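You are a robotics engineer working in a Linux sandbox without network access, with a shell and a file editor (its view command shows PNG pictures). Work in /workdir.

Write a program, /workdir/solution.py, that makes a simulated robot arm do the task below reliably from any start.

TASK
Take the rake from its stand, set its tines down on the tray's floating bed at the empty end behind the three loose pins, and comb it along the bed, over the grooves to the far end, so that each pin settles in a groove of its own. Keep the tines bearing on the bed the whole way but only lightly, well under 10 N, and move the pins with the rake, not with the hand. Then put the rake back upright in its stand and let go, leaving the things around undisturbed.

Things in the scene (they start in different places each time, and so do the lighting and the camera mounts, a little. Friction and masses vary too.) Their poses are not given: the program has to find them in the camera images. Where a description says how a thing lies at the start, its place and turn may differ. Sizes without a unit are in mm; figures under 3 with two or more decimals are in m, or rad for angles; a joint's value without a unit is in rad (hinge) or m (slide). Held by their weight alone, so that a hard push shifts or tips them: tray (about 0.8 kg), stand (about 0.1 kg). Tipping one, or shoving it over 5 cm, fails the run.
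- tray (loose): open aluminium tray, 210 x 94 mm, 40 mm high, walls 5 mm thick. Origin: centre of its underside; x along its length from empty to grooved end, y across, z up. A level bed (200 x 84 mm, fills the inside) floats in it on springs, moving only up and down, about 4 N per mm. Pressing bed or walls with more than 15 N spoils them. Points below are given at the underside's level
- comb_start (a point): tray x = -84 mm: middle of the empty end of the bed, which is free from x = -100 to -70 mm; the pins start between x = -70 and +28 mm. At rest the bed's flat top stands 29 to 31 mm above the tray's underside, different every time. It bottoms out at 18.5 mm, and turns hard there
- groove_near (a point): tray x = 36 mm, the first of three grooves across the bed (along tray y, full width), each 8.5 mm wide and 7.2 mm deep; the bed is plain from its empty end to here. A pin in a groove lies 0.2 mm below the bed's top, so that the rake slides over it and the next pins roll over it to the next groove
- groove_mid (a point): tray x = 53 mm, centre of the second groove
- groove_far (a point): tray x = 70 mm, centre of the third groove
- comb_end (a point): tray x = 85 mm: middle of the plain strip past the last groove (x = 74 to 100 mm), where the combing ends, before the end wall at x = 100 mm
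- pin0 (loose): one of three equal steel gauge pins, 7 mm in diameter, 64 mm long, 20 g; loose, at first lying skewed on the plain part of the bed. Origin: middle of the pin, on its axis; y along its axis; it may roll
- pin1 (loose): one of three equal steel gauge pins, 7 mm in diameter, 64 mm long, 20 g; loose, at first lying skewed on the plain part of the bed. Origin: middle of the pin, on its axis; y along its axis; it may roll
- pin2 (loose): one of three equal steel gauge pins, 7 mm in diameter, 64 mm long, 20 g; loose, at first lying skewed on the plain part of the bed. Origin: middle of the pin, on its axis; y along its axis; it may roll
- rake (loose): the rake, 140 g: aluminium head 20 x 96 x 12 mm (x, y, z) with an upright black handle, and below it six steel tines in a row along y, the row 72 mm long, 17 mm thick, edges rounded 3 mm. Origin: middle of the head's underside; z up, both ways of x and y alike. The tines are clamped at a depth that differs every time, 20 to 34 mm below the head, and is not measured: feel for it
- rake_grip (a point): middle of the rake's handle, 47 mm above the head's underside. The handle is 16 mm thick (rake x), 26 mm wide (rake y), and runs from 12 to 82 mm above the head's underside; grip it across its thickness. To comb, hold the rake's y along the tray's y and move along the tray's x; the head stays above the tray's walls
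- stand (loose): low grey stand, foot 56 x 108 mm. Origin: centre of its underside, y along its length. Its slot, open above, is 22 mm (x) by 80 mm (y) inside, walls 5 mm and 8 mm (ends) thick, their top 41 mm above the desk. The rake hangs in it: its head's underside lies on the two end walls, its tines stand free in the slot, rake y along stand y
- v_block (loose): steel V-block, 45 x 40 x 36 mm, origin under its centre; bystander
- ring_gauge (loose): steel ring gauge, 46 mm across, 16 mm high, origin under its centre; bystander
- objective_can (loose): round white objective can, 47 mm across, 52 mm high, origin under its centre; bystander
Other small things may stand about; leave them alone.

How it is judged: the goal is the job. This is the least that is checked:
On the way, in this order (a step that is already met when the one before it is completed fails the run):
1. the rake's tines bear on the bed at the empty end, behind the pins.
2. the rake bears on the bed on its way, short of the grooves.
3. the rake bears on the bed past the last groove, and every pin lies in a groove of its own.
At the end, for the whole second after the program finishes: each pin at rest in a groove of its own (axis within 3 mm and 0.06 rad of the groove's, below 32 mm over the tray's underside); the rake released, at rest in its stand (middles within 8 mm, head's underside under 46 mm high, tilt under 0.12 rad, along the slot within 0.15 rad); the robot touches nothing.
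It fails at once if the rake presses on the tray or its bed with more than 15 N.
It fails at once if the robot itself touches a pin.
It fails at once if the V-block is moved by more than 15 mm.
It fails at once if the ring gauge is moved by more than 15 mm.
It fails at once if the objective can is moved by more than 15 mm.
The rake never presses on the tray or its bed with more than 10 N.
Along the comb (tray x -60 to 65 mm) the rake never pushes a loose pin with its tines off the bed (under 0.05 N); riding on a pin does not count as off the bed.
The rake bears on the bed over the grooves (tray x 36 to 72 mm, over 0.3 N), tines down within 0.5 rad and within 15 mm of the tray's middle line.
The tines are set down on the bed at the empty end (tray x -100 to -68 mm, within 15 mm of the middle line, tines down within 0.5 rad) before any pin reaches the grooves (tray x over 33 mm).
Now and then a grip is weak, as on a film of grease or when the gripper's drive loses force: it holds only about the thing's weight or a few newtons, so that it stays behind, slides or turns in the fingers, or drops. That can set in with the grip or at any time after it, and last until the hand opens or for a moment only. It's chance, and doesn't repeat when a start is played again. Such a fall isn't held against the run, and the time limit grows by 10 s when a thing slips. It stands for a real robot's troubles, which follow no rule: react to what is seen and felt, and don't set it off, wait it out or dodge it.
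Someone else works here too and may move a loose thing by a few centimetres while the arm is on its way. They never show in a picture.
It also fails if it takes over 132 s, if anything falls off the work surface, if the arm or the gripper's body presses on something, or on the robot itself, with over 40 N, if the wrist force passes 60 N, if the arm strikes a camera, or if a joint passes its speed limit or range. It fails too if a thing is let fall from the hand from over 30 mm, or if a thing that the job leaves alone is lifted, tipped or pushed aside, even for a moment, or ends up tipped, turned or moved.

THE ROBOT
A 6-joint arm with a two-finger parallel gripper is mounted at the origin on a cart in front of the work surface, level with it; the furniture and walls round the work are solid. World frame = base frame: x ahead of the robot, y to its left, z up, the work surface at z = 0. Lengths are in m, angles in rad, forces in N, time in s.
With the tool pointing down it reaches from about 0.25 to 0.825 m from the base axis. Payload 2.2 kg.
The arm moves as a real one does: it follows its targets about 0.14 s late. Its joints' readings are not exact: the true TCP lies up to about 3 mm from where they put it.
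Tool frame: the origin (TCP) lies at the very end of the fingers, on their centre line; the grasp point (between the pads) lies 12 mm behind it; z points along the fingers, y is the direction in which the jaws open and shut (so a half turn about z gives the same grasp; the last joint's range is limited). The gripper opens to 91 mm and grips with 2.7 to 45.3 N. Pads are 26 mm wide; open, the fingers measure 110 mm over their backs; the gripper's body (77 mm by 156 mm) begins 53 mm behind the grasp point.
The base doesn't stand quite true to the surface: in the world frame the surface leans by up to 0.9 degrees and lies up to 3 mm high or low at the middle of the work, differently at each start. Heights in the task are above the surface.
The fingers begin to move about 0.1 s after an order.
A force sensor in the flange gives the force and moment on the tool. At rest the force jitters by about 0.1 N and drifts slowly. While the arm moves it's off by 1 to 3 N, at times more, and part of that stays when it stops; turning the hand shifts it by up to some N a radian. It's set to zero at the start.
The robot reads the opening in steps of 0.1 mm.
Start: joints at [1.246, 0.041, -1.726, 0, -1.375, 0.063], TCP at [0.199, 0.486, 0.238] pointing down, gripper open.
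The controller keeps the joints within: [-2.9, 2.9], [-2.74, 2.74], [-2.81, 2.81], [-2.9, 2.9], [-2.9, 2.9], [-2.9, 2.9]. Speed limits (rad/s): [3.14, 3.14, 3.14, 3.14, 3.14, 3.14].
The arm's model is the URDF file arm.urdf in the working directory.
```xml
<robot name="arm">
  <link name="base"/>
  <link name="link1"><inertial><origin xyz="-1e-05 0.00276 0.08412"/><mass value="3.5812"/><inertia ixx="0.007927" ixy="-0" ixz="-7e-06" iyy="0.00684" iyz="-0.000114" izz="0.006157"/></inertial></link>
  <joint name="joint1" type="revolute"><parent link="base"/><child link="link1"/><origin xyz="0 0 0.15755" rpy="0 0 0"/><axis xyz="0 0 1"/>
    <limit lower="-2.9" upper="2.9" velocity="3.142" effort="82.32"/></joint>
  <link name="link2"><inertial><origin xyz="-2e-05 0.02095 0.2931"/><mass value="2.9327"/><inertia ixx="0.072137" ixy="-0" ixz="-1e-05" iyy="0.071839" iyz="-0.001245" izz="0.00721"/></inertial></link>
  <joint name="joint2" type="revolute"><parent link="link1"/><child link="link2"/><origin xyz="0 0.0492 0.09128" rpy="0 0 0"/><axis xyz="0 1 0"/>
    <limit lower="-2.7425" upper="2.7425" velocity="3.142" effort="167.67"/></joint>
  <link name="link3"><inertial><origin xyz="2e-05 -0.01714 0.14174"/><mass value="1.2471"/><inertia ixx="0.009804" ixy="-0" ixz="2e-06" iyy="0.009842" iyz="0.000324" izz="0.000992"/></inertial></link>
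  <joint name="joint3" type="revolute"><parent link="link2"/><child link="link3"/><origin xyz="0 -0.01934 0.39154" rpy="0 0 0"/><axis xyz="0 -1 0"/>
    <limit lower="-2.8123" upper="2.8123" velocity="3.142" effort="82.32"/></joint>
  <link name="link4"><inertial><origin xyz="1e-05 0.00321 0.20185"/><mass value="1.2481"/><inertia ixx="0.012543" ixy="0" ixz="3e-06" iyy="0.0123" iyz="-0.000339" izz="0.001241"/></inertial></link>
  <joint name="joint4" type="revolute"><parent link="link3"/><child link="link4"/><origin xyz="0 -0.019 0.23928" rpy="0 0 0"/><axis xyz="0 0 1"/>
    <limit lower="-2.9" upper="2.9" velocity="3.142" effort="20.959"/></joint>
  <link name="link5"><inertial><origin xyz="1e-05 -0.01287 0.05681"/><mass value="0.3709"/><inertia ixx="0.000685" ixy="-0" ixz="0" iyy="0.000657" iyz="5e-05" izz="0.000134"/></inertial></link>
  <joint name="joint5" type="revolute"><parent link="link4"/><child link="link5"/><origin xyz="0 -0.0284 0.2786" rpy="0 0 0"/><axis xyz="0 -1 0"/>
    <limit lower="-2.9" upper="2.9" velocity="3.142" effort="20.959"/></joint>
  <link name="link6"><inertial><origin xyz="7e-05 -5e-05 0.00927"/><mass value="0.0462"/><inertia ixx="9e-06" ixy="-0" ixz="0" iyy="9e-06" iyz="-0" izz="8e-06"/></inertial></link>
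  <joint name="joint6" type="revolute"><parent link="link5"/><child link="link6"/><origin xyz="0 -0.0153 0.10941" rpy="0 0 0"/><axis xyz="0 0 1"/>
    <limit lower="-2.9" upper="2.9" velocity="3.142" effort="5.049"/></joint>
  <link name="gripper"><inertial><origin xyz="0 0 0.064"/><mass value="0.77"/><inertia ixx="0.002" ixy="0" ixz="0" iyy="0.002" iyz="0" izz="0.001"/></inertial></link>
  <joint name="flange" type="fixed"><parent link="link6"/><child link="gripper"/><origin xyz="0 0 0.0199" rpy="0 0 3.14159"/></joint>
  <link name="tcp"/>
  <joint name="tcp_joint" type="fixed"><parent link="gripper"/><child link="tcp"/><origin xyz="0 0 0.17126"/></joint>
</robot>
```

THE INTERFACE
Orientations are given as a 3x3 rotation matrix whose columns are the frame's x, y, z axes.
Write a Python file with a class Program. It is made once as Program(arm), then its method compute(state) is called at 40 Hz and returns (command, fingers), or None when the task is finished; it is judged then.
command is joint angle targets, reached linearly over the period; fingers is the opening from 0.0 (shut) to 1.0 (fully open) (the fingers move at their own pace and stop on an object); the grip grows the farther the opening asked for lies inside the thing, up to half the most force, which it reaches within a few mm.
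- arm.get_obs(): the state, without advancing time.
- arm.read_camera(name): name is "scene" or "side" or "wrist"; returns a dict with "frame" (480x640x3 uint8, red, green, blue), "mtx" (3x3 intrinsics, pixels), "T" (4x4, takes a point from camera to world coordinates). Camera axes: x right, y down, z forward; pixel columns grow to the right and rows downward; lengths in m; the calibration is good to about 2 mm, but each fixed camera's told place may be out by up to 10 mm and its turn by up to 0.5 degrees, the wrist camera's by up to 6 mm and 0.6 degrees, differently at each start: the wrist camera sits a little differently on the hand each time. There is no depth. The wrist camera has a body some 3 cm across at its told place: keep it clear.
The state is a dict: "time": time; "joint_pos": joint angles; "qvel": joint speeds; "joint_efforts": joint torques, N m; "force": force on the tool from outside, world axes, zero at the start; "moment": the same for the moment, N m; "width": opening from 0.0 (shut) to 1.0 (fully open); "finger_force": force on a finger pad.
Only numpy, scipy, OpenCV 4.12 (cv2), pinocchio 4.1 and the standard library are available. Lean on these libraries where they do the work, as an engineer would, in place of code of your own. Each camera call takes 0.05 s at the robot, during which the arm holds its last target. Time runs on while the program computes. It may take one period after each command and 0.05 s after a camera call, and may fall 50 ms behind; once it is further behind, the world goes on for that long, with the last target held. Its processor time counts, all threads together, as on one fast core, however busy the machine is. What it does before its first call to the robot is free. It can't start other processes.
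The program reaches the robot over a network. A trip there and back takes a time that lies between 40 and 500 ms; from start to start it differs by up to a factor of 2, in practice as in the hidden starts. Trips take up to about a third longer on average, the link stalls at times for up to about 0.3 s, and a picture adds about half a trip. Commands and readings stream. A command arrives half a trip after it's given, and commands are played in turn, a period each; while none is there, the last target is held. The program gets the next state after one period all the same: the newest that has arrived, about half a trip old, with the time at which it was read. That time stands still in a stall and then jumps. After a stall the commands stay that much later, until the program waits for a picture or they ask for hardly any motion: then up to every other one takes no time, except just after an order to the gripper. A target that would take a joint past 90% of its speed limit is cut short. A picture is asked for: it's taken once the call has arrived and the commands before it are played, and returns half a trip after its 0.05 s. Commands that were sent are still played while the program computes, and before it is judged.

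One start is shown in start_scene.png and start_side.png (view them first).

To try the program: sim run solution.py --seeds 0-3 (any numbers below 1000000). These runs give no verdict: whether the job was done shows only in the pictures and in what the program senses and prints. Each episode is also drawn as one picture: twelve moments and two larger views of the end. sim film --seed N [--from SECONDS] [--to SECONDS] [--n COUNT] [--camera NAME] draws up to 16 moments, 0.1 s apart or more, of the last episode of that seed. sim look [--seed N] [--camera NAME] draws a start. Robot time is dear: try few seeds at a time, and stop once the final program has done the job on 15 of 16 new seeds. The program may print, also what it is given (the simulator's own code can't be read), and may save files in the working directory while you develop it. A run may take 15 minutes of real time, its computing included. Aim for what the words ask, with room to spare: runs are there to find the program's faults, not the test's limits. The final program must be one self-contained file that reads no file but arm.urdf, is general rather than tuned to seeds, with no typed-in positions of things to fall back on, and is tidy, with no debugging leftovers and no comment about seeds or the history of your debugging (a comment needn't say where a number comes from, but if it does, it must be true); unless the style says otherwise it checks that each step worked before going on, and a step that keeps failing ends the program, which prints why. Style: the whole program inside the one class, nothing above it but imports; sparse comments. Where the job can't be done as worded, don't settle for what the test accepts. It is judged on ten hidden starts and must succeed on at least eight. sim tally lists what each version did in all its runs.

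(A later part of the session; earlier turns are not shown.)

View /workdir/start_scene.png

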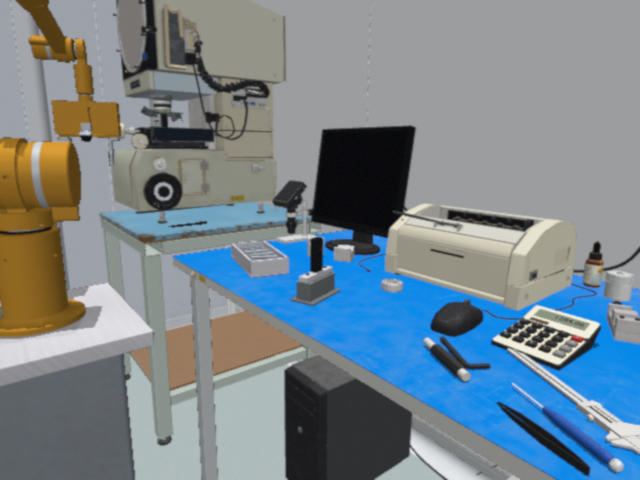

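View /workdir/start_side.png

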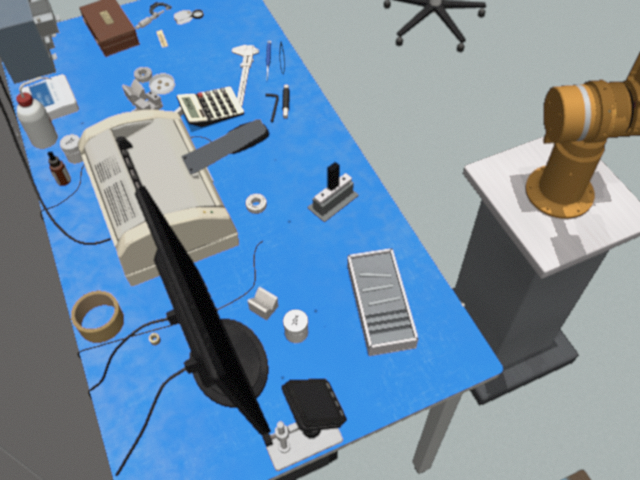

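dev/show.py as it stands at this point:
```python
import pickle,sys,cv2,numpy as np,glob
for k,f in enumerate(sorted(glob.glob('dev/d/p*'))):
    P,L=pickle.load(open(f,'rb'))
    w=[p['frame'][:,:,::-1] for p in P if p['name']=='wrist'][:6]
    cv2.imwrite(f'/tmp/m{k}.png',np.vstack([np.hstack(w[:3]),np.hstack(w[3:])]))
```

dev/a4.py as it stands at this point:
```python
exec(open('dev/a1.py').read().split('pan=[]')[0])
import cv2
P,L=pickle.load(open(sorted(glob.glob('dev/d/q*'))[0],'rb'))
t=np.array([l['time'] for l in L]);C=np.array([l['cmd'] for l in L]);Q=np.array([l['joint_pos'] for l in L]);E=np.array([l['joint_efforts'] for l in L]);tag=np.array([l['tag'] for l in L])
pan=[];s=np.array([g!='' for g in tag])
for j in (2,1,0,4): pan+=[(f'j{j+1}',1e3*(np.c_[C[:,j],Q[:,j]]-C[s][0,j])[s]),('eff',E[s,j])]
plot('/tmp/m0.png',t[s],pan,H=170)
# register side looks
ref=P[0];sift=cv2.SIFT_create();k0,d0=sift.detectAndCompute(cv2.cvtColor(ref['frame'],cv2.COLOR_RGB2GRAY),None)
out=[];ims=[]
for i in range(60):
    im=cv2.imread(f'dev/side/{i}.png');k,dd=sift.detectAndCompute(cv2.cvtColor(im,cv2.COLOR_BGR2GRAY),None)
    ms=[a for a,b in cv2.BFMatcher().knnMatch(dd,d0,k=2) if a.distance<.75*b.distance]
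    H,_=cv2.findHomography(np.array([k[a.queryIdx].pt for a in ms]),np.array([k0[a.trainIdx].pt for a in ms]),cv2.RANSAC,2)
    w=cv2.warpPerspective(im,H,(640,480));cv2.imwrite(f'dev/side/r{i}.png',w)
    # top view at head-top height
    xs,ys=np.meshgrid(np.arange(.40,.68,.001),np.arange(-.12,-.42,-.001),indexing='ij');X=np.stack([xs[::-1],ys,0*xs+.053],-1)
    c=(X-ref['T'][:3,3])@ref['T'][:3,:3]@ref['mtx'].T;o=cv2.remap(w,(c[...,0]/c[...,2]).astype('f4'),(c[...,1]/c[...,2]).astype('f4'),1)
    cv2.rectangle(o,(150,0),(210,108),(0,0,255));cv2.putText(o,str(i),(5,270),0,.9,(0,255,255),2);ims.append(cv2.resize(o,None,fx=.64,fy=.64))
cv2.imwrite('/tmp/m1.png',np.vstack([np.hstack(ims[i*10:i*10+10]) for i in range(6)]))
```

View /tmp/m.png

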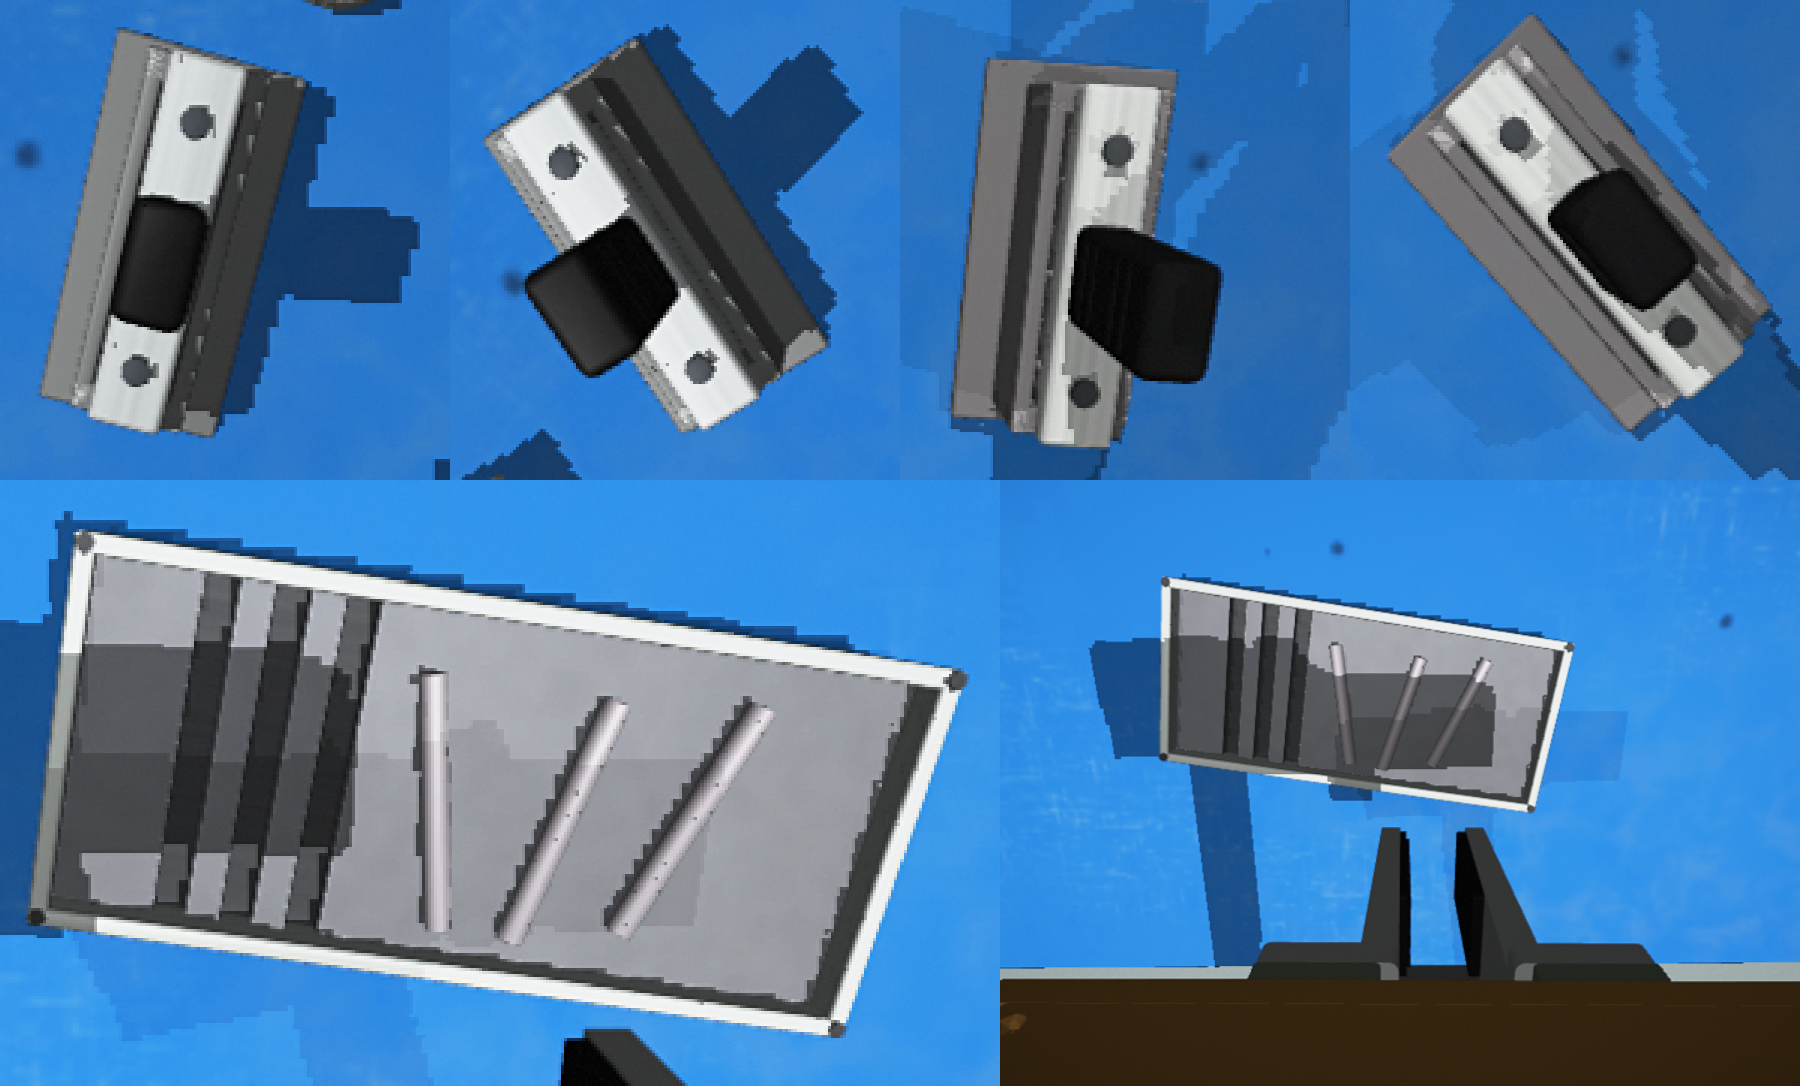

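```bash
cd /workdir; cat > dev/vision.txt <<'E'
    # ---------------------------------------------------------------- geometry

    @staticmethod
    def pose(x=0.0, y=0.0, z=0.0, yaw=0.0, rx=0.0, ry=0.0):
        T = np.eye(4)
        T[:3, :3] = pin.rpy.rpyToMatrix(rx, ry, yaw)
        T[:3, 3] = x, y, z
        return T

    @staticmethod
    def shift(v):
        T = np.eye(4)
        T[:3, :3] = pin.exp3(np.asarray(v[3:], float))
        T[:3, 3] = v[:3]
        return T

    @staticmethod
    def gap(A, B):
        D = np.linalg.inv(A) @ B
        return np.r_[D[:3, 3], pin.log3(D[:3, :3])]

    @staticmethod
    def apply(T, points):
        return points @ T[:3, :3].T + T[:3, 3]

    @staticmethod
    def heading(T):
        return np.arctan2(T[1, 0], T[0, 0])

    @staticmethod
    def box_edges(box, step):
        lo, hi = np.array(box)
        points, along = [], []
        for axis in range(3):
            a, b = (axis + 1) % 3, (axis + 2) % 3
            span = hi[axis] - lo[axis] - 0.005
            if span <= 0:
                continue
            for u, v in product((lo[a], hi[a]), (lo[b], hi[b])):
                p = np.empty((int(span / step) + 2, 3))
                p[:, axis] = lo[axis] + 0.0025 + np.linspace(0, span, len(p))
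                p[:, a], p[:, b] = u, v
                points.append(p)
                along.append(np.tile(np.eye(3)[axis], (len(p), 1)))
        return np.vstack(points), np.vstack(along)

    # ------------------------------------------------------------------ vision

    def digest(self, shot, wrist):
        rgb = shot["frame"].astype(np.float32)
        blue = (rgb[..., 2] - rgb[..., 0]) / (rgb[..., 2] + rgb[..., 0] + 30)
        desk = np.median(blue[::4, ::4][blue[::4, ::4] > 0.2]) if (blue > 0.2).any() else 0.6
        peak = rgb.max(axis=2)
        return dict(rgb=rgb, K=shot["mtx"], T=shot["T"], wrist=wrist, jaws=self.jaws(),
                    blue=np.clip((blue / desk - 0.15) / 0.6, 0, 1),
                    lit=np.clip((peak - 18) / 30, 0, 1), grey=np.log(peak + 10))

    def camera(self, view, mount=None):
        return view["T"] @ (self.mount if mount is None else mount) if view["wrist"] else view["T"]

    @staticmethod
    def project(K, C, points):
        p = (points - C[:3, 3]) @ C[:3, :3] @ K.T
        return p[..., :2] / np.maximum(p[..., 2:], 1e-3)

    @staticmethod
    def sample(image, uv):
        uv = uv.astype(np.float32)
        return cv2.remap(image, uv[..., 0], uv[..., 1], cv2.INTER_LINEAR, borderValue=(np.nan,) * 3)

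    def solids(self, view, scene):
        out = [(part, T, self.PARTS[part]) for name, T in scene.items() for part in self.THINGS[name]]
        if view["wrist"]:
            hand, y = view["T"] @ np.linalg.inv(self.eye), view["jaws"] / 2
            boxes = [((-0.016, y - 0.002, -0.07), (0.016, y + 0.014, 0.003)),
                     ((-0.016, -y - 0.014, -0.07), (0.016, -y + 0.002, 0.003)),
                     ((-0.02, -y - 0.035, -0.07), (0.02, y + 0.035, -0.045)), self.BODY]
            out += [("hand", hand, box) for box in boxes]
        return out

    def cast(self, origin, rays, solids):
        """Name and range of the first solid on each ray."""
        ranges = [np.full(len(rays), 1e3)]
        for _, T, box in solids:
            slabs = (np.array(box) - (origin - T[:3, 3]) @ T[:3, :3])[:, None] / (rays @ T[:3, :3] + 1e-12)
            near, far = slabs.min(0).max(1), slabs.max(0).min(1)
            ranges.append(np.where((near < far) & (near > 0), near, np.inf))
        names = np.array(["desk"] + [s[0] for s in solids])
        return names[np.argmin(ranges, 0)], np.min(ranges, 0)

    def outline(self, view, scene, name):
        """Visible contour points of a thing, their outward normals and the map that shows them."""
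        C, T, solids = self.camera(view), scene[name], self.solids(view, scene)
        points, along, parts = self.edges[name]
        rays = self.apply(T, points) - C[:3, 3]
        side = np.cross(rays, along @ T[:3, :3].T)
        side /= np.linalg.norm(side, axis=1, keepdims=True)
        hit_a, _ = self.cast(C[:3, 3], rays + 0.0006 * side, solids)
        hit_b, _ = self.cast(C[:3, 3], rays - 0.0006 * side, solids)
        _, reach = self.cast(C[:3, 3], rays, solids)
        flip = hit_a == parts
        beyond = np.where(flip, hit_b, hit_a)
        side[flip] *= -1
        kind = np.select([parts == "handle", beyond == "desk", parts == "head"], ["lit", "blue", "grey"], "")
        uv = self.project(view["K"], C, rays + C[:3, 3])
        keep = ((flip != (hit_b == parts)) & (reach > 0.995) & (beyond != "hand") & (kind != "")
                & (uv > 3).all(1) & (uv < (636, 476)).all(1))
        return points[keep], side[keep] @ T[:3, :3], kind[keep]

    def search(self, view, names, centre, radius, step, yaws):
        """Best upright pose, on a grid, of things that stand together; and its score."""
        C = self.camera(view)
        axis = np.arange(-radius, radius + 1e-6, step)
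        grid = np.array([(centre[0] + x, centre[1] + y, 0) for x, y in product(axis, axis)])
        middle = self.sample(view["blue"], self.project(view["K"], C, grid + (0, 0, 0.035))[None])[0]
        grid = grid[middle < 0.5]
        maps = {k: cv2.blur(view[k], (3, 3)) for k in ("blue", "lit")}
        best = (-1.0, None)
        for yaw in yaws if len(grid) else ():
            base = self.pose(*centre[:2], yaw=yaw)
            scene = {name: base @ self.SEAT if name == "rake" else base for name in names}
            total, count = 0.0, 0
            for name in names:
                points, normal, kind = self.outline(view, scene, name)
                for key, image in maps.items():
                    pick = np.flatnonzero(kind == key)[::3]
                    for sign in (1, -1) if len(pick) else ():
                        p = self.apply(scene[name], points[pick] + sign * 0.005 * normal[pick]) - base[:3, 3]
                        seen = self.sample(image, self.project(view["K"], C, grid[:, None] + p))
                        total = total + np.nan_to_num(seen if sign > 0 else 1 - seen, nan=0.5).sum(1)
                    count += len(pick)
            if count and total.max() / count - 1 > best[0]:
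                best = (total.max() / count - 1, self.pose(*grid[total.argmax()], yaw))
        return best[1], best[0]

    def match(self, view, scene, name, reach):
        """Image edges that lie within reach (pixels) of a thing's contour."""
        points, normal, kind = self.outline(view, scene, name)
        C, T = self.camera(view), scene[name]
        uv = self.project(view["K"], C, self.apply(T, points))
        n = self.project(view["K"], C, self.apply(T, points + 1e-3 * normal)) - uv
        n /= np.linalg.norm(n, axis=1, keepdims=True)
        steps = np.arange(-reach - 1.5, reach + 1.6, 0.5)
        rise = np.zeros((len(uv), len(steps) - 4))
        for key in set(kind):
            line = self.sample(view[key], uv[kind == key, None] + steps[:, None] * n[kind == key, None])
            change = np.nan_to_num(line[:, 4:] - line[:, :-4])
            rise[kind == key] = np.minimum(np.abs(change) * 1.5, 1) * (reach < 5) if key == "grey" else change
        steps = steps[2:-2]
        top = (rise * (1 - 0.4 * np.abs(steps) / reach)).argmax(1)
        found = rise[np.arange(len(uv)), top] > 0.45
        weight = np.maximum(rise, 0) ** 2 * (np.abs(steps - steps[top, None]) <= 1.5)
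        offset = (weight @ steps) / (weight.sum(1) + 1e-9)
        return points[found], n[found], ((uv * n).sum(1) + offset)[found], len(uv)

    def fit(self, views, scene, free, calibrate=False, reaches=(14, 8, 4, 2.5, 2)):
        """Fit things to their contours. free maps a name to its prior: (pose or carrier, spread).
        Returns the scene and, for each thing, the worst share of its contour that any view confirms."""
        scene, names = dict(scene), list(free)

        def unpack(x):
            poses = {name: scene[name] @ self.shift(x[6 * i:6 * i + 6]) for i, name in enumerate(names)}
            return poses, self.mount @ self.shift(x[-6:]) if calibrate else self.mount

        def misses(pairs, poses, mount):
            return [(self.project(view["K"], self.camera(view, mount), self.apply(poses[name], p)) * n).sum(1) - d
                    for view, name, (p, n, d, _) in pairs]

        def residual(x, pairs, scale):
            poses, mount = unpack(x)
            r = np.concatenate(misses(pairs, poses, mount)) / scale
            out = [0.7 * np.sign(r) * np.sqrt(np.log1p(r * r))]
            for name, (prior, spread) in free.items():
                prior = poses[prior] @ self.SEAT if isinstance(prior, str) else prior
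                out.append(self.gap(prior, poses[name]) / spread)
            return np.concatenate(out + [self.gap(np.eye(4), mount) / self.MOUNT_SPREAD])

        for reach in reaches:
            pairs = [(view, name, self.match(view, scene, name, reach)) for view in views for name in names]
            x = least_squares(residual, np.zeros(6 * (len(names) + calibrate)), x_scale=0.01, max_nfev=6,
                              args=(pairs, reach / 4)).x
            poses, self.mount = unpack(x)
            scene.update(poses)
        shares = {name: [] for name in names}
        for (_, name, found), r in zip(pairs, misses(pairs, scene, self.mount)):
            if found[3] >= 15:
                shares[name].append((np.abs(r) < 1.5).sum() / found[3])
        return scene, {name: min(s, default=0.0) for name, s in shares.items()}

    def on_desk(self, T):
        return self.pose(T[0, 3], T[1, 3], 0, self.heading(T)), np.array([0.05, 0.05, 0.003, 0.007, 0.007, 0.5])

    def bed_picture(self, view, tray, z, key="rgb"):
        """The bed at 1 mm a pixel, x along the columns; NaN where it is hidden."""
        y, x = np.mgrid[-42:43, -100:101] * 1e-3
        points = self.apply(tray, np.dstack([x, y, np.full_like(x, z)]))
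        return self.sample(view[key], self.project(view["K"], self.camera(view), points)), points

    def grooved_end_first(self, view, tray):
        """Turn the tray's pose about if the dark stripes of the grooves are at its -x end."""
        profile = np.nanmedian(self.bed_picture(view, tray, 0.028, "grey")[0][15:-15], axis=0)
        wave = np.exp(2j * np.pi * np.arange(51) / 17)
        stripes = [abs(np.nansum(p[128:179] * wave)) for p in (profile, profile[::-1])]
        return tray if stripes[0] > stripes[1] else tray @ self.pose(yaw=np.pi)
E
cat > dev/head0.txt <<'E'
from itertools import product
import cv2, numpy as np, pinocchio as pin
from scipy.optimize import least_squares
class Program:
    PARTS = {"tray": ((-0.105, -0.047, 0), (0.105, 0.047, 0.040)),
             "foot": ((-0.028, -0.054, 0), (0.028, 0.054, 0.004)),
             "tower": ((-0.016, -0.048, 0.004), (0.016, 0.048, 0.041)),
             "head": ((-0.010, -0.048, 0), (0.010, 0.048, 0.012)),
             "handle": ((-0.0077, -0.0127, 0.012), (0.0077, 0.0127, 0.0817))}
    THINGS = {"tray": ("tray",), "stand": ("foot", "tower"), "rake": ("head", "handle")}
    BODY = ((-0.04, -0.079, -0.15), (0.042, 0.079, -0.064))
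    MOUNT_SPREAD = np.array([0.004] * 3 + [0.006] * 3)
    def __init__(self):
        self.SEAT=self.pose(z=.041); self.mount=np.eye(4)
        self.eye=np.array([[0.0002,-0.9532,-0.3022,0.0832],[1,0.0001,0.0003,-0.0085],[-0.0002,-0.3022,0.9532,-0.152],[0,0,0,1]])
        self.edges = {}
        for name, parts in self.THINGS.items():
            found = [self.box_edges(self.PARTS[part], 0.005 if name == "tray" else 0.003) for part in parts]
            self.edges[name] = (np.vstack([f[0] for f in found]), np.vstack([f[1] for f in found]),
                                np.repeat(parts, [len(f[0]) for f in found]))
    def jaws(self): return .091
E
cat > dev/t1.py <<'E'
import pickle,glob,time
exec(open('dev/head0.txt').read()+open('dev/vision.txt').read())
np.set_printoptions(precision=4,suppress=True,linewidth=150)
def draw(p,v,sc):
    im=cv2.resize(v['rgb'].astype('u1')[:,:,::-1],None,fx=2,fy=2)
    for n in sc:
        P,N,k=p.outline(v,sc,n)
        for u,kk in zip(p.project(v['K'],p.camera(v),p.apply(sc[n],P)),k): cv2.circle(im,tuple(np.round(2*u+.5).astype(int)),1,{'blue':(0,0,255),'lit':(0,255,255),'grey':(0,255,0)}[kk],-1)
    return im
if __name__=='__main__':
  for k,f in enumerate(sorted(glob.glob('dev/d/p*'))):
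    P,L=pickle.load(open(f,'rb'));p=Program();t=time.process_time()
    s=p.digest(P[0],False)
    tray,a=p.search(s,['tray'],(.55,0),.42,.008,np.arange(0,np.pi,.13));stand,b=p.search(s,['stand','rake'],(.55,0),.42,.006,np.arange(0,np.pi,.2))
    print(a,b,time.process_time()-t)
    sc=dict(tray=tray,stand=stand,rake=stand@p.SEAT);seat=('stand',np.array([.0015,.002,.0003,.004,.004,.02]))
    sc,q=p.fit([s],sc,dict(tray=p.on_desk(tray),stand=p.on_desk(stand),rake=seat),reaches=(6,3,2));sc['tray']=p.grooved_end_first(s,sc['tray'])
    print(q,[(T[:3,3],p.heading(T)) for T in sc.values()],time.process_time()-t)
    W=[p.digest(c,True) for c in P if c['name']=='wrist'][:6]
    sc,q=p.fit(W,sc,dict(tray=p.on_desk(sc['tray']),stand=p.on_desk(sc['stand']),rake=seat),True,(20,14,8,4,2.5,2))
    print(q,[(T[:3,3],pin.rpy.matrixToRpy(T[:3,:3])) for T in sc.values()],p.gap(np.eye(4),p.mount),time.process_time()-t)
    cv2.imwrite(f'/tmp/m{k}.png',np.vstack([np.hstack([draw(p,v,sc)[:700,400:] for v in W[i:i+2]]) for i in (1,4)]))
E
OMP_NUM_THREADS=1 python dev/t1.py
```

```text
0.782022 0.5987723 1.888848858
{'tray': np.float64(0.9726027397260274), 'stand': np.float64(0.9826086956521739), 'rake': np.float64(0.43352601156069365)} [(array([ 0.5418, -0.0051, -0.0038]), np.float64(1.2889170534319232)), (array([ 0.5691, -0.211 , -0.0073]), np.float64(1.3217495203198144)), (array([ 0.5687, -0.2105,  0.0336]), np.float64(1.3155322799765345))] 1.9428570480000003
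{'tray': np.float64(0.6666666666666666), 'stand': np.float64(0.4935064935064935), 'rake': np.float64(0.6394557823129252)} [(array([ 0.5254, -0.0157,  0.0005]), array([ 0.0029, -0.0103,  1.2876])), (array([ 0.5539, -0.2199, -0.0021]), array([ 0.0003, -0.0136,  1.3233])), (array([ 0.5535, -0.2202,  0.0386]), array([ 0.0001, -0.0156,  1.3264]))] [-0.0003 -0.0026 -0.0038  0.002  -0.0039 -0.0046] 2.4899243369999997
0.94999754 0.7041986 1.5330118440000002
{'tray': np.float64(1.0), 'stand': np.float64(0.9913793103448276), 'rake': np.float64(0.42528735632183906)} [(array([ 0.5366,  0.0289, -0.0032]), np.float64(1.4229471191494873)), (array([ 0.585 , -0.344 , -0.0035]), np.float64(1.2261193829595554)), (array([ 0.584 , -0.3478,  0.0376]), np.float64(1.2299068975666758))] 1.5843411250000003
{'tray': np.float64(0.65), 'stand': np.float64(0.839622641509434), 'rake': np.float64(0.47333333333333333)} [(array([0.5359, 0.0324, 0.0008]), array([ 0.0088, -0.0024,  1.4262])), (array([ 0.5835, -0.3421, -0.0031]), array([ 0.0023, -0.0006,  1.221 ])), (array([ 0.5844, -0.3412,  0.038 ]), array([ 0.0046, -0.0053,  1.2346]))] [-0.0033  0.0061 -0.0026  0.0016  0.0045 -0.0048] 2.1062518530000003
0.69842935 0.5518265 1.569146163
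{'tray': np.float64(1.0), 'stand': np.float64(1.0), 'rake': np.float64(0.24)} [(array([ 0.4202, -0.0834,  0.0057]), np.float64(1.4781910505897062)), (array([ 0.5075, -0.3122, -0.0008]), np.float64(1.5024186477061339)), (array([ 0.5082, -0.3111,  0.0401]), np.float64(1.4971376242758243))] 1.618994604
{'tray': np.float64(0.8409090909090909), 'stand': np.float64(0.9902912621359223), 'rake': np.float64(0.7142857142857143)} [(array([ 0.4224, -0.0926,  0.0023]), array([ 0.0125, -0.0007,  1.4816])), (array([ 0.5136, -0.3161, -0.0018]), array([0.0042, 0.0034, 1.506 ])), (array([ 0.5136, -0.316 ,  0.0386]), array([0.0055, 0.0021, 1.5118]))] [ 0.0037 -0.0026  0.0004 -0.0029  0.0032  0.004 ] 2.11778394
```

View /tmp/m0.png

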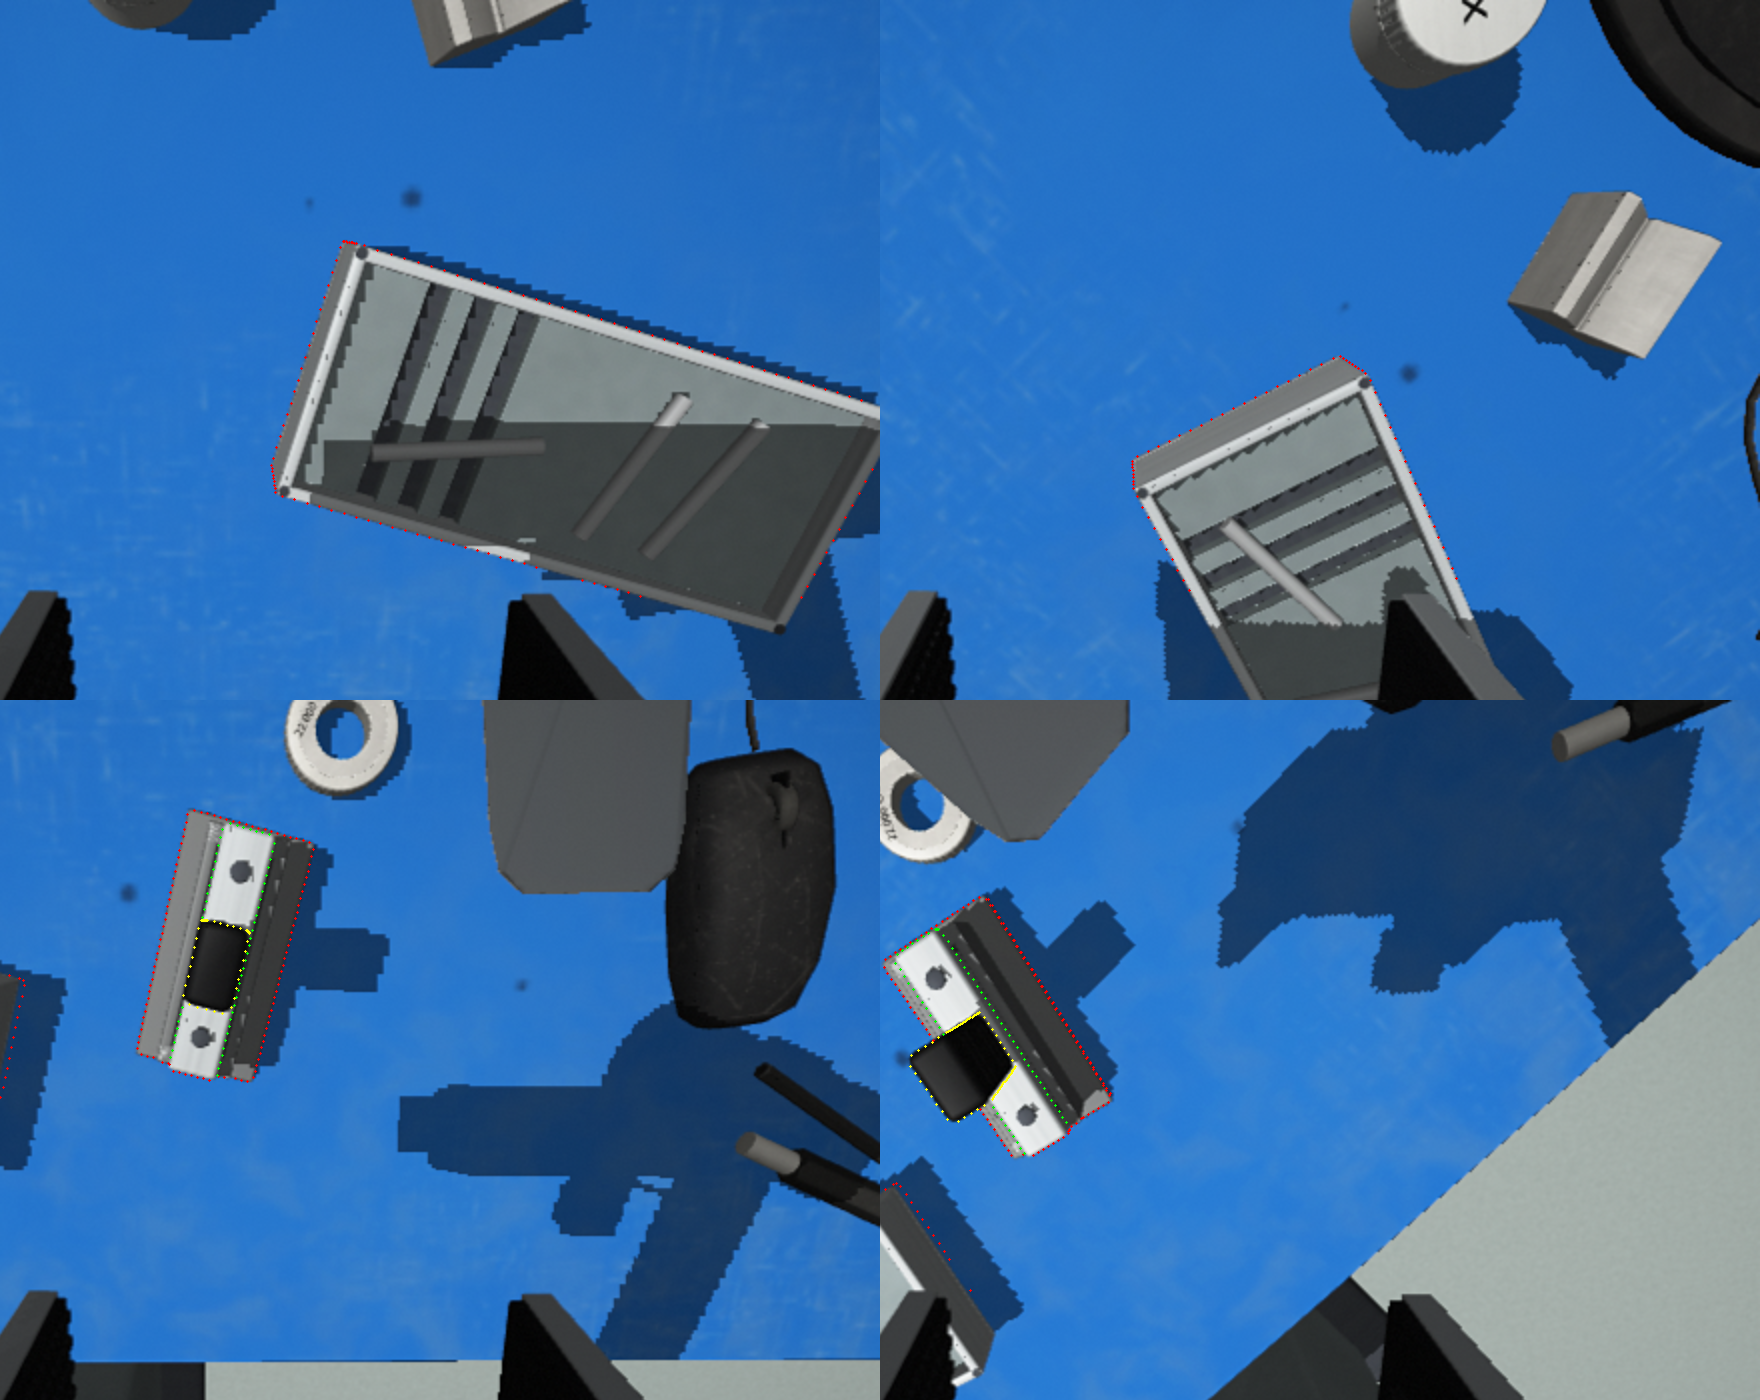

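```bash
cd /workdir; cat > dev/t2.py <<'E'
__name__='x';exec(open('dev/t1.py').read())
def ray(K,C,u,v): e=C[:3,:3]@np.linalg.solve(K,[u,v,1]);return C[:3,3],e/np.linalg.norm(e)
def tri(rs):
    A=sum(np.eye(3)-np.outer(e,e) for o,e in rs);b=sum((np.eye(3)-np.outer(e,e))@o for o,e in rs);return np.linalg.solve(A,b)
F=sorted(glob.glob('dev/d/p*'));p=Program()
M=[[-0.0003,-0.0026,-0.0038,0.002,-0.0039,-0.0046],[-0.0033,0.0061,-0.0026,0.0016,0.0045,-0.0048],[0.0037,-0.0026,0.0004,-0.0029,0.0032,0.004]]
pix=[[[(481,100),(462,96),(262,69)],[(532,99),(525,95),(282,68)]],[[(483,86),(461,77),(264,50)],[(532,85),(526,76),(283,48)]],[[(470,90),(446,83),(240,64)],[(520,89),(512,83),(261,62)]]]
for f,m,px in zip(F,M,pix):
    W=[c for c in pickle.load(open(f,'rb'))[0] if c['name']=='wrist'][3:6]
    print([tri([ray(c['mtx'],c['T']@p.shift(m),*uv) for c,uv in zip(W,q)]) for q in px[:1]], [ (lambda o,e:o+e*(.165-o[2])/e[2])(*ray(W[1]['mtx'],W[1]['T']@p.shift(m),*q[1])) for q in px])
ref=pickle.load(open(F[0],'rb'))[0][0];seat=('stand',np.array([.0015,.002,.0003,.004,.004,.02]));out=[]
for i in range(60):
    s=p.digest(dict(ref,frame=cv2.imread(f'dev/side/r{i}.png')[:,:,::-1]),False)
    tray,a=p.search(s,['tray'],(.55,0),.42,.008,np.arange(0,np.pi,.13));stand,b=p.search(s,['stand','rake'],(.55,0),.42,.006,np.arange(0,np.pi,.2))
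    sc=dict(tray=tray,stand=stand,rake=stand@p.SEAT)
    sc,q=p.fit([s],sc,dict(tray=p.on_desk(tray),stand=p.on_desk(stand),rake=seat),reaches=(6,3,2));sc['tray']=p.grooved_end_first(s,sc['tray'])
    r=[[sc[k][0,3]-.0158,sc[k][1,3]-.01,np.degrees(p.heading(sc[k]))-90] for k in ('stand','tray')];out.append(r)
    print(i,'%.2f %.2f | %.2f %.2f'%(a,b,q['tray'],q['stand']),np.round(r,3).ravel())
np.save('dev/poses.npy',out)
E
OMP_NUM_THREADS=1 python dev/t2.py
```

```text
[array([ 0.5742, -0.2895,  0.1937])] [array([ 0.5741, -0.2997,  0.165 ]), array([ 0.5746, -0.3307,  0.165 ])]
[array([ 0.5734, -0.288 ,  0.1951])] [array([ 0.5743, -0.2979,  0.165 ]), array([ 0.575 , -0.3299,  0.165 ])]
[array([ 0.5764, -0.2874,  0.1921])] [array([ 0.5772, -0.2963,  0.165 ]), array([ 0.5771, -0.3281,  0.165 ])]
0 0.63 0.61 | 0.97 1.00 [  0.475  -0.288  -3.57    0.482   0.108 -19.358]
1 0.75 0.70 | 1.00 0.99 [  0.496  -0.256 -11.149   0.57    0.038  18.138]
2 0.78 0.59 | 0.97 0.98 [  0.553  -0.221 -14.325   0.526  -0.015 -16.15 ]
3 0.70 0.69 | 1.00 0.99 [ 0.503 -0.257 -9.915  0.446  0.072  3.337]
4 0.84 0.49 | 0.98 0.77 [  0.494  -0.351   5.128   0.591  -0.057 -16.402]
5 0.95 0.64 | 0.99 0.98 [  0.584  -0.339 -19.95    0.536   0.032  -8.637]
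6 0.73 0.64 | 0.98 0.96 [ 0.49  -0.274 -3.502  0.528  0.061 -4.777]
7 0.66 0.51 | 0.97 0.82 [  0.531  -0.205  23.116   0.564   0.006 -10.818]
8 0.72 0.48 | 1.00 0.98 [ 0.515 -0.191  7.21   0.454  0.119 11.934]
9 0.74 0.52 | 0.99 0.96 [ 0.531 -0.338 11.289  0.598 -0.051 11.239]
10 0.76 0.46 | 0.99 1.00 [  0.438  -0.175  19.417   0.564   0.021 -13.99 ]
11 0.57 0.53 | 0.94 0.95 [  0.464  -0.32    2.495   0.436  -0.054 -18.722]
12 0.66 0.70 | 0.97 0.97 [  0.49   -0.261 -15.073   0.583   0.107 -12.646]
13 0.73 0.67 | 1.00 1.00 [ 0.476 -0.297  0.08   0.438  0.127 -9.73 ]
14 0.92 0.74 | 1.00 0.99 [ 0.502 -0.35  -9.808  0.57   0.078 14.6  ]
15 0.69 0.68 | 0.96 1.00 [  0.456  -0.244  20.512   0.544   0.06  -18.269]
16 0.87 0.73 | 0.99 0.99 [  0.557  -0.344 -10.599   0.576   0.08   -6.074]
17 0.78 0.67 | 0.99 0.99 [  0.447  -0.381 -15.023   0.553   0.017  -5.096]
18 0.77 0.59 | 0.97 0.92 [  0.553  -0.251   6.635   0.453   0.042 -16.521]
19 0.74 0.59 | 0.99 0.79 [  0.416  -0.205  20.824   0.604   0.079 -17.334]
20 0.82 0.66 | 1.00 0.99 [  0.446  -0.294 -18.834   0.463   0.075   1.199]
21 0.94 0.69 | 0.98 0.85 [  0.438  -0.269  -7.807   0.553  -0.049 -16.164]
22 0.85 0.46 | 1.00 0.81 [ 0.507 -0.357 19.461  0.529  0.051  6.274]
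23 0.82 0.68 | 0.99 1.00 [  0.567  -0.241  11.489   0.487  -0.019 -15.209]
24 0.82 0.72 | 0.99 0.99 [  0.528  -0.248 -14.977   0.574   0.072   0.37 ]
25 0.61 0.54 | 0.99 0.99 [ 0.514 -0.315 -4.659  0.424 -0.093 -4.977]
26 0.87 0.61 | 1.00 0.96 [ 0.445 -0.331 18.611  0.545 -0.051  8.45 ]
27 0.88 0.67 | 0.99 1.00 [ 0.486 -0.302 -2.903  0.583  0.105 -6.988]
28 0.74 0.71 | 0.98 0.99 [  0.538  -0.235 -21.669   0.6     0.055 -18.363]
29 0.93 0.52 | 1.00 1.00 [ 0.496 -0.314 21.217  0.434  0.096 -9.443]
30 0.78 0.51 | 1.00 0.78 [ 0.418 -0.381 19.523  0.477  0.078  3.851]
31 0.86 0.64 | 0.99 0.81 [ 0.484 -0.29  16.681  0.546 -0.05  -1.103]
32 0.77 0.48 | 0.99 0.99 [  0.421  -0.297 -12.524   0.558   0.138  -7.198]
33 0.68 0.43 | 0.99 0.99 [ 0.438 -0.248 -3.505  0.523  0.1   -9.932]
34 0.78 0.46 | 0.94 0.94 [ 0.483 -0.338 20.059  0.417  0.072  6.239]
35 0.74 0.65 | 1.00 0.99 [  0.451  -0.225 -18.258   0.561   0.04   18.047]
36 0.74 0.50 | 1.00 0.99 [ 0.445 -0.262 12.155  0.447  0.036 -3.844]
37 0.87 0.52 | 1.00 0.95 [ 0.432 -0.22  -8.929  0.525  0.14   8.194]
38 0.80 0.61 | 0.99 0.76 [ 0.477 -0.232 15.478  0.464 -0.059  4.964]
39 0.83 0.51 | 0.99 0.96 [  0.502  -0.347 -17.037   0.463   0.033  -7.735]
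40 0.77 0.63 | 0.97 0.99 [  0.455  -0.317 -15.108   0.542   0.055 -17.347]
41 0.84 0.54 | 1.00 0.99 [  0.465  -0.352 -15.441   0.434   0.144  13.303]
42 0.89 0.64 | 1.00 0.89 [ 0.503 -0.29   6.456  0.496  0.116  8.247]
43 0.83 0.66 | 1.00 0.95 [ 0.425 -0.288  2.123  0.5    0.005 13.805]
44 0.83 0.48 | 1.00 0.99 [  0.608  -0.348 -13.723   0.559   0.028  18.965]
45 0.81 0.64 | 1.00 0.99 [  0.445  -0.392 -20.348   0.558   0.106  12.691]
46 0.76 0.56 | 1.00 0.85 [ 0.435 -0.246 -8.17   0.518 -0.015  5.018]
47 0.86 0.69 | 0.98 0.99 [  0.484  -0.282 -14.548   0.581   0.089 -15.815]
48 0.91 0.68 | 1.00 0.99 [ 0.487 -0.339 -9.476  0.438  0.172  8.039]
49 0.83 0.50 | 0.98 0.96 [  0.448  -0.252 -20.768   0.539   0.128   4.959]
50 0.83 0.70 | 1.00 1.00 [ 0.456 -0.283  4.925  0.595  0.085 19.357]
51 0.64 0.64 | 0.96 1.00 [  0.452  -0.353   3.368   0.573   0.117 -11.036]
52 0.67 0.67 | 0.99 0.99 [  0.49   -0.323 -19.036   0.45    0.124 -19.595]
53 0.73 0.66 | 1.00 0.96 [ 0.588 -0.258 14.151  0.507  0.054 17.633]
54 0.70 0.61 | 1.00 0.90 [ 0.49  -0.274  7.279  0.559  0.162  3.333]
55 0.78 0.58 | 0.99 0.99 [  0.608  -0.234  -5.971   0.472   0.027 -10.741]
56 0.86 0.51 | 1.00 0.98 [ 0.462 -0.305 10.07   0.546 -0.026  9.182]
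57 0.86 0.67 | 0.99 0.93 [ 0.473 -0.277 -0.777  0.537 -0.011 -6.248]
58 0.71 0.63 | 0.99 0.99 [  0.517  -0.191 -13.479   0.559   0.163 -11.574]
59 0.75 0.70 | 0.99 0.99 [ 0.492 -0.299 -7.445  0.488 -0.    -4.856]
```

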